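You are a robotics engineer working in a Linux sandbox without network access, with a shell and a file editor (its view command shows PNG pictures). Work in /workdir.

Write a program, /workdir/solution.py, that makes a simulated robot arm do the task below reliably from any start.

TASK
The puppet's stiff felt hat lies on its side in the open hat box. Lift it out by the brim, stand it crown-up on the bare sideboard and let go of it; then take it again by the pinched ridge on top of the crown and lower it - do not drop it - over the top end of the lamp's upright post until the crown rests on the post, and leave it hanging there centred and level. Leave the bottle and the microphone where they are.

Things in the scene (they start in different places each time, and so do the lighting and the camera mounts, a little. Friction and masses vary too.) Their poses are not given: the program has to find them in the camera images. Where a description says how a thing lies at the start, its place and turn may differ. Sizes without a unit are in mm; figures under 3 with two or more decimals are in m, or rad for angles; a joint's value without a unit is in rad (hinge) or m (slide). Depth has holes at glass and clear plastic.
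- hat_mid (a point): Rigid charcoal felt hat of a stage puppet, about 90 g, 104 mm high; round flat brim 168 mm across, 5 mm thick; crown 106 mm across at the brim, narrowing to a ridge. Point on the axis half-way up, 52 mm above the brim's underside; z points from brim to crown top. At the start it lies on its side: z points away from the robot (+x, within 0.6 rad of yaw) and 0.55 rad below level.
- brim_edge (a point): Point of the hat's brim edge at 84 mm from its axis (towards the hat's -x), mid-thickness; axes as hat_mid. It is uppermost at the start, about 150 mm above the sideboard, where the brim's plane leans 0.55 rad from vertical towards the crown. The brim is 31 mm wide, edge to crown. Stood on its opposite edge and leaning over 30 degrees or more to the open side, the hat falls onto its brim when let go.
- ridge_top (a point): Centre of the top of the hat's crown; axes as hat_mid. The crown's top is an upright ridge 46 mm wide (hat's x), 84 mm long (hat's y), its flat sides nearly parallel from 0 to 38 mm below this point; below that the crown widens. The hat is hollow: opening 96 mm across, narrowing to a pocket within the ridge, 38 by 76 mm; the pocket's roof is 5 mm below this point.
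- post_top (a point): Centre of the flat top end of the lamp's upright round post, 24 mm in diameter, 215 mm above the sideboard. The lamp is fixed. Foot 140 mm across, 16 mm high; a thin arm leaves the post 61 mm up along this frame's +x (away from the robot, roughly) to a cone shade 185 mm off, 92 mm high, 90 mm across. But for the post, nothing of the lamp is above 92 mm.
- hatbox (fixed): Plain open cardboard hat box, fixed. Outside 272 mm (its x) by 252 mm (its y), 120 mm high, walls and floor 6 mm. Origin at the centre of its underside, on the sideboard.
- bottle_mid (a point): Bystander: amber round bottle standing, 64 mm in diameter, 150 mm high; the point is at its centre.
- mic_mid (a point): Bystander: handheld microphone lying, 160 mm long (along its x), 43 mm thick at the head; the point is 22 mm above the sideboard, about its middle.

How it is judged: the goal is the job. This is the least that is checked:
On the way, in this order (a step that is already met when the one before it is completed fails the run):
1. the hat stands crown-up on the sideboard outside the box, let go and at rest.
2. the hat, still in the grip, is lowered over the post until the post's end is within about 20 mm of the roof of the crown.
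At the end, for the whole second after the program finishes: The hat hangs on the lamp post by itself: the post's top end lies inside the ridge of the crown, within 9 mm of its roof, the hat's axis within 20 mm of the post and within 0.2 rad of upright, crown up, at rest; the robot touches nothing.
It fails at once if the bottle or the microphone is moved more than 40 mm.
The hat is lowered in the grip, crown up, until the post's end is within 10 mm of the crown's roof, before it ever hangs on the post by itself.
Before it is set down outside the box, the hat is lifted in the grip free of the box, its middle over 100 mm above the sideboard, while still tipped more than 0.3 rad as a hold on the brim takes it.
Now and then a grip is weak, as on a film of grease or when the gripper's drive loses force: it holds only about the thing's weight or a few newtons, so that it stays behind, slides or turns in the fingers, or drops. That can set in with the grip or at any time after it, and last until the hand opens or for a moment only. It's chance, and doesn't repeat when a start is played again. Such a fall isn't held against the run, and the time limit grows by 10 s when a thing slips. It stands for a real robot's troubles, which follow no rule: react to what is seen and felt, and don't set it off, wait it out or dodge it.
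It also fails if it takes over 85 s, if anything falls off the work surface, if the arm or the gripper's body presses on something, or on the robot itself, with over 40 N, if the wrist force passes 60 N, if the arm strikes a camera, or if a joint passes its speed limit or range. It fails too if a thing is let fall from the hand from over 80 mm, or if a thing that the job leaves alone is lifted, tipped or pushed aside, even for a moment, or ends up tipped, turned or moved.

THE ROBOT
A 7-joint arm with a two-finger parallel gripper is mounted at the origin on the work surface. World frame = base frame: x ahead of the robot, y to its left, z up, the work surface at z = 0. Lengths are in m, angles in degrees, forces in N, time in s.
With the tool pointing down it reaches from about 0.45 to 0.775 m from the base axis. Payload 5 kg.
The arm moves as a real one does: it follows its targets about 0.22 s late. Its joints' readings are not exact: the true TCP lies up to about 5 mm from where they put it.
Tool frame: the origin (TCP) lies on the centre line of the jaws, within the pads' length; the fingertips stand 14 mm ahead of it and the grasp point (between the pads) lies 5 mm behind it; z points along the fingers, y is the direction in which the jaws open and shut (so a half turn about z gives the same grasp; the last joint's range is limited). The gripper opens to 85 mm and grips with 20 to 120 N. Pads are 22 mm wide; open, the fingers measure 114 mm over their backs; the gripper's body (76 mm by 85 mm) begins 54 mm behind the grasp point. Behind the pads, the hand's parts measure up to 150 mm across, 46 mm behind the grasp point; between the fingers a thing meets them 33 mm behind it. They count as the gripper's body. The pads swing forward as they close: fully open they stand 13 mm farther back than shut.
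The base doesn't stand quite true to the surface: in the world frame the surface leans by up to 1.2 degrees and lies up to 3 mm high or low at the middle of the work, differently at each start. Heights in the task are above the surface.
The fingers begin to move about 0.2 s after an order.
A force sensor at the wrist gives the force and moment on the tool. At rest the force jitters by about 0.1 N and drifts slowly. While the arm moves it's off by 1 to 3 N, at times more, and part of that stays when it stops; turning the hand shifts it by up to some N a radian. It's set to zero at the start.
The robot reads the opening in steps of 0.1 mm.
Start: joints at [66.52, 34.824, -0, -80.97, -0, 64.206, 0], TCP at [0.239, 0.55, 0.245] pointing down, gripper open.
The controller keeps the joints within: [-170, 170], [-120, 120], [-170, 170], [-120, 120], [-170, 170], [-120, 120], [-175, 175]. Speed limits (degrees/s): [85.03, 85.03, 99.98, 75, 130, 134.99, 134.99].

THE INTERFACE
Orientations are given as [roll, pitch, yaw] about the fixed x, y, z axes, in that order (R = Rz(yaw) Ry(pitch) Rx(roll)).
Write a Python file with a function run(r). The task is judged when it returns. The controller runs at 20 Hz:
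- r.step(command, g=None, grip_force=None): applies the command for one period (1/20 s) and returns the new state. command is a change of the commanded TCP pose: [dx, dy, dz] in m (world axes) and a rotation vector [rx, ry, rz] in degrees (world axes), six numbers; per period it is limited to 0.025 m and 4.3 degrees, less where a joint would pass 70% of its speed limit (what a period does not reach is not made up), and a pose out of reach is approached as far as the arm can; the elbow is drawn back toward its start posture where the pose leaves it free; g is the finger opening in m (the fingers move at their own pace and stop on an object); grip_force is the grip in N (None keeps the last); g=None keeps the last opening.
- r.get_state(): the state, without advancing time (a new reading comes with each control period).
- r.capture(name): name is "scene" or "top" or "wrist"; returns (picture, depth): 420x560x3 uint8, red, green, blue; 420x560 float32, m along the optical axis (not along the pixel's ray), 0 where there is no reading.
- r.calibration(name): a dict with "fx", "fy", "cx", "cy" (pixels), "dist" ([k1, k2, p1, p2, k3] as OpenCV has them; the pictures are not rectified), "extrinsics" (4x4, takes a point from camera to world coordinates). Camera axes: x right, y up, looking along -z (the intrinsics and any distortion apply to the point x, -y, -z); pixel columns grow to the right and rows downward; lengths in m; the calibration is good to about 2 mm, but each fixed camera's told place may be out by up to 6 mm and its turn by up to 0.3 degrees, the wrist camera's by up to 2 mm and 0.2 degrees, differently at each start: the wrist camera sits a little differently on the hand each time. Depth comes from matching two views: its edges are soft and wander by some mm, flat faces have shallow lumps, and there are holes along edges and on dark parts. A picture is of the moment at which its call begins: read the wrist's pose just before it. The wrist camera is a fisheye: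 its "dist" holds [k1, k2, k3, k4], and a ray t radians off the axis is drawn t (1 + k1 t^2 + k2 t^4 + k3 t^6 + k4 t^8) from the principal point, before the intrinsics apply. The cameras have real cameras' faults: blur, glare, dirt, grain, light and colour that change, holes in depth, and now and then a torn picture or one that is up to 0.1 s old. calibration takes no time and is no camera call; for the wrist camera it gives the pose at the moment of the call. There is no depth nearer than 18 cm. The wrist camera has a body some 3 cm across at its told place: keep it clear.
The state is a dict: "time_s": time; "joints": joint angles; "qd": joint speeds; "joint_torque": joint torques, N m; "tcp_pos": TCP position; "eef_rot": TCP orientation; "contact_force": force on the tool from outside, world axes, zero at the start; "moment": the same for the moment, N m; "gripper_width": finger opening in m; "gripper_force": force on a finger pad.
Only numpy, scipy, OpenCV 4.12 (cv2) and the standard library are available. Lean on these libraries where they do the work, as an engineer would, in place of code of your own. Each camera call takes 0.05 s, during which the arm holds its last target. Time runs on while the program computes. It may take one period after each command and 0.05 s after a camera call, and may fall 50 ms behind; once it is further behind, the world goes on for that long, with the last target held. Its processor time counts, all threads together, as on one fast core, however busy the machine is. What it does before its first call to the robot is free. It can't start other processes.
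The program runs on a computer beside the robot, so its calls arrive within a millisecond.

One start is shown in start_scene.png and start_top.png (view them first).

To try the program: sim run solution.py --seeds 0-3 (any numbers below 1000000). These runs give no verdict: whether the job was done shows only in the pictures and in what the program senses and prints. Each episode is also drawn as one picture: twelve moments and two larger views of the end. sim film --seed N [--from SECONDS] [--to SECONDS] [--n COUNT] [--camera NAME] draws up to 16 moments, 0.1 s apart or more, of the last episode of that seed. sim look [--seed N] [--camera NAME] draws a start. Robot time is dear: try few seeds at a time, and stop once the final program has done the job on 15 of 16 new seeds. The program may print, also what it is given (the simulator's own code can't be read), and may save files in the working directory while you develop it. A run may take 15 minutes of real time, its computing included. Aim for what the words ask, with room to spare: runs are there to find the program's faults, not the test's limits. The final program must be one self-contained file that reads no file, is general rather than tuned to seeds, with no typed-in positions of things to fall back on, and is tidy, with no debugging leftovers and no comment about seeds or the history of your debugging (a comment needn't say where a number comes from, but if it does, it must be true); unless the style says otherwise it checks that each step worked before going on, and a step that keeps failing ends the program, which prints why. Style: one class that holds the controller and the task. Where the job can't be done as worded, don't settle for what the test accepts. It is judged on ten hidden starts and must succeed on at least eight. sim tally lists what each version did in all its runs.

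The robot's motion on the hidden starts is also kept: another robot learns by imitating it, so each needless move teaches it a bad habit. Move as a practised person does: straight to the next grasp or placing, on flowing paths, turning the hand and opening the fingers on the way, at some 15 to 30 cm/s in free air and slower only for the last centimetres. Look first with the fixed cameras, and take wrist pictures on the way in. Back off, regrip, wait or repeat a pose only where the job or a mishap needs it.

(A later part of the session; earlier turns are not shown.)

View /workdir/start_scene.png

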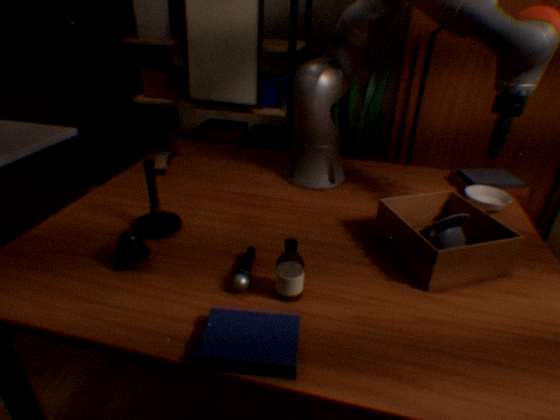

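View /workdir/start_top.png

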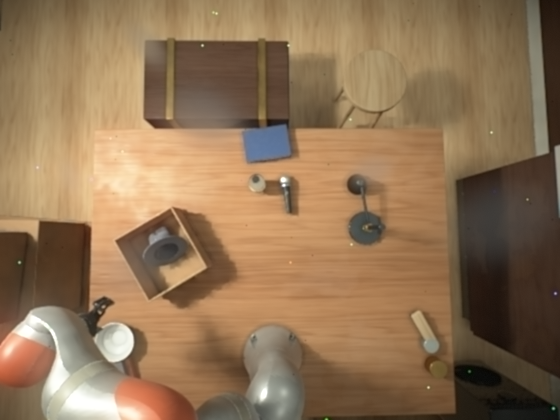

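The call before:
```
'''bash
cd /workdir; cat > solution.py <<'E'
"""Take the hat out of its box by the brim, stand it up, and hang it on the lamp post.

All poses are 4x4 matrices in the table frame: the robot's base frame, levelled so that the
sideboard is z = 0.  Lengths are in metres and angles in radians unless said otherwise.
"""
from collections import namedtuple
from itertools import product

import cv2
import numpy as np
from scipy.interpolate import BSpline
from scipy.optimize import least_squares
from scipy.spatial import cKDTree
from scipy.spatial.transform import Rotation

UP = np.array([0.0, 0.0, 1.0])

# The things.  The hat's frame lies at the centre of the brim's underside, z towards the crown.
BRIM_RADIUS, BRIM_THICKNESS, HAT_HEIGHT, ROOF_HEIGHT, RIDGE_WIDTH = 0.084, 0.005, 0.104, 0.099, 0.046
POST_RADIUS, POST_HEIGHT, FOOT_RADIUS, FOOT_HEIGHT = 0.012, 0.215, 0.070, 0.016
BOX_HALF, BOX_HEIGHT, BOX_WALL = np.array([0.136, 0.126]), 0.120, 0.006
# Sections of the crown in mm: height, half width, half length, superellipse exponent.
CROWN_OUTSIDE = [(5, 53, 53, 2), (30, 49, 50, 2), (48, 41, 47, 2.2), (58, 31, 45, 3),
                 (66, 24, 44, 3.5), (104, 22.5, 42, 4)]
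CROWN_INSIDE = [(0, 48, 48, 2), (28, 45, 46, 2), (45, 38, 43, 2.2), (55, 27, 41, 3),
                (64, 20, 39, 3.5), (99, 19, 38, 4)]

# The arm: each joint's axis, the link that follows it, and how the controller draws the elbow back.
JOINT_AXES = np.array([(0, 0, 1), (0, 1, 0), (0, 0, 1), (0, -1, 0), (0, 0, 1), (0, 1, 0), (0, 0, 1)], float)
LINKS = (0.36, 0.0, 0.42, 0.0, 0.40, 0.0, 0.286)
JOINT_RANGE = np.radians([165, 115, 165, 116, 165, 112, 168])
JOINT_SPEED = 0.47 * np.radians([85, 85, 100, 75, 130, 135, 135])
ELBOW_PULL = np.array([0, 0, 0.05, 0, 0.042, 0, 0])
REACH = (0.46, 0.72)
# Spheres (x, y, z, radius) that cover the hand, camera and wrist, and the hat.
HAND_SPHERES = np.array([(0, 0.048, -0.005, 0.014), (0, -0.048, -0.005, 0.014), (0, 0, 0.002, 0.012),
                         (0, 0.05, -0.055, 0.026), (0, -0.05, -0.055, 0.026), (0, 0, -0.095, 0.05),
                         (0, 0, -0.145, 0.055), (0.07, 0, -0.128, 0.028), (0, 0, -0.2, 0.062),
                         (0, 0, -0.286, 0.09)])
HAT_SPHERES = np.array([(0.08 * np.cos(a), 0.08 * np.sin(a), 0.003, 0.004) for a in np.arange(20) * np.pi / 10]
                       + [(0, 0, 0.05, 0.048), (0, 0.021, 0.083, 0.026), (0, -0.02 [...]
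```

View /workdir/m.png

```text
0.39 0.26 box [0.519 0.4   0.352] post [ 0.611 -0.239  0.208] hat [0.466 0.374 0.077] [ 0.803  0.305 -0.511] 
    [0.477 0.078] [90. 58.] 87 102 0.0 [ 21.  64.   4. -52.  25.  93.  94.] [-36.  56.  15. -98.  44.  65. -58.] 0.325
0.33 0.22 box [ 0.493  0.287 -0.177] post [ 0.534 -0.274  0.205] hat [0.459 0.296 0.078] [ 0.857 -0.202 -0.473] 
    [ 0.477 -0.047] [-75.  52.] 58 87 0.0 [ 19.  53.   5. -69.  13.  81. -59.] [  42.   48.  -18. -111.  -52.   48.   57.] 0.335
0.33 0.47 box [ 0.615 -0.244  0.387] post [0.48  0.236 0.207] hat [ 0.6   -0.259  0.08 ] [ 0.721  0.46  -0.518] 
    [ 0.327 -0.348] [30. 58.] 102 94 0.0 [ 10.  58. -24. -72. -21.  63.  57.] [ -86.   54.    6. -102.   54.   65.  -63.] 0.327
0.32 0.32 box [ 0.509 -0.262  0.013] post [0.506 0.286 0.208] hat [ 0.458 -0.256  0.08 ] [ 0.848  0.077 -0.524] 
    [0.477 0.052] [90. 46.] 109 89 0.0 [-12.  56. -15. -67.  -1.  85.  61.] [ -33.   47.   16. -103.   39.   55.  -51.] 0.338
0.33 0.39 box [0.581 0.301 0.186] post [ 0.501 -0.368  0.205] hat [0.533 0.281 0.08 ] [ 0.843 -0.12  -0.524] 
    [ 0.653 -0.198] [-45.  58.] 68 111 0.0 [  3.  59.  11. -64.  25.  80. -73.] [  50.   82.  -65. -111.  -30.  -14.   23.] 0.368
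0.32 0.30 box [ 0.356 -0.296 -0.216] post [0.587 0.379 0.21 ] hat [ 0.339 -0.293  0.081] [ 0.762 -0.367 -0.534] 
    [0.502 0.152] [-75.  58.] 95 103 0.0 [ -33.   51.   -6.  -77.   -1.   85. -102.] [ 52.  61. -10. -82. -40.  75.  54.] 0.316
```

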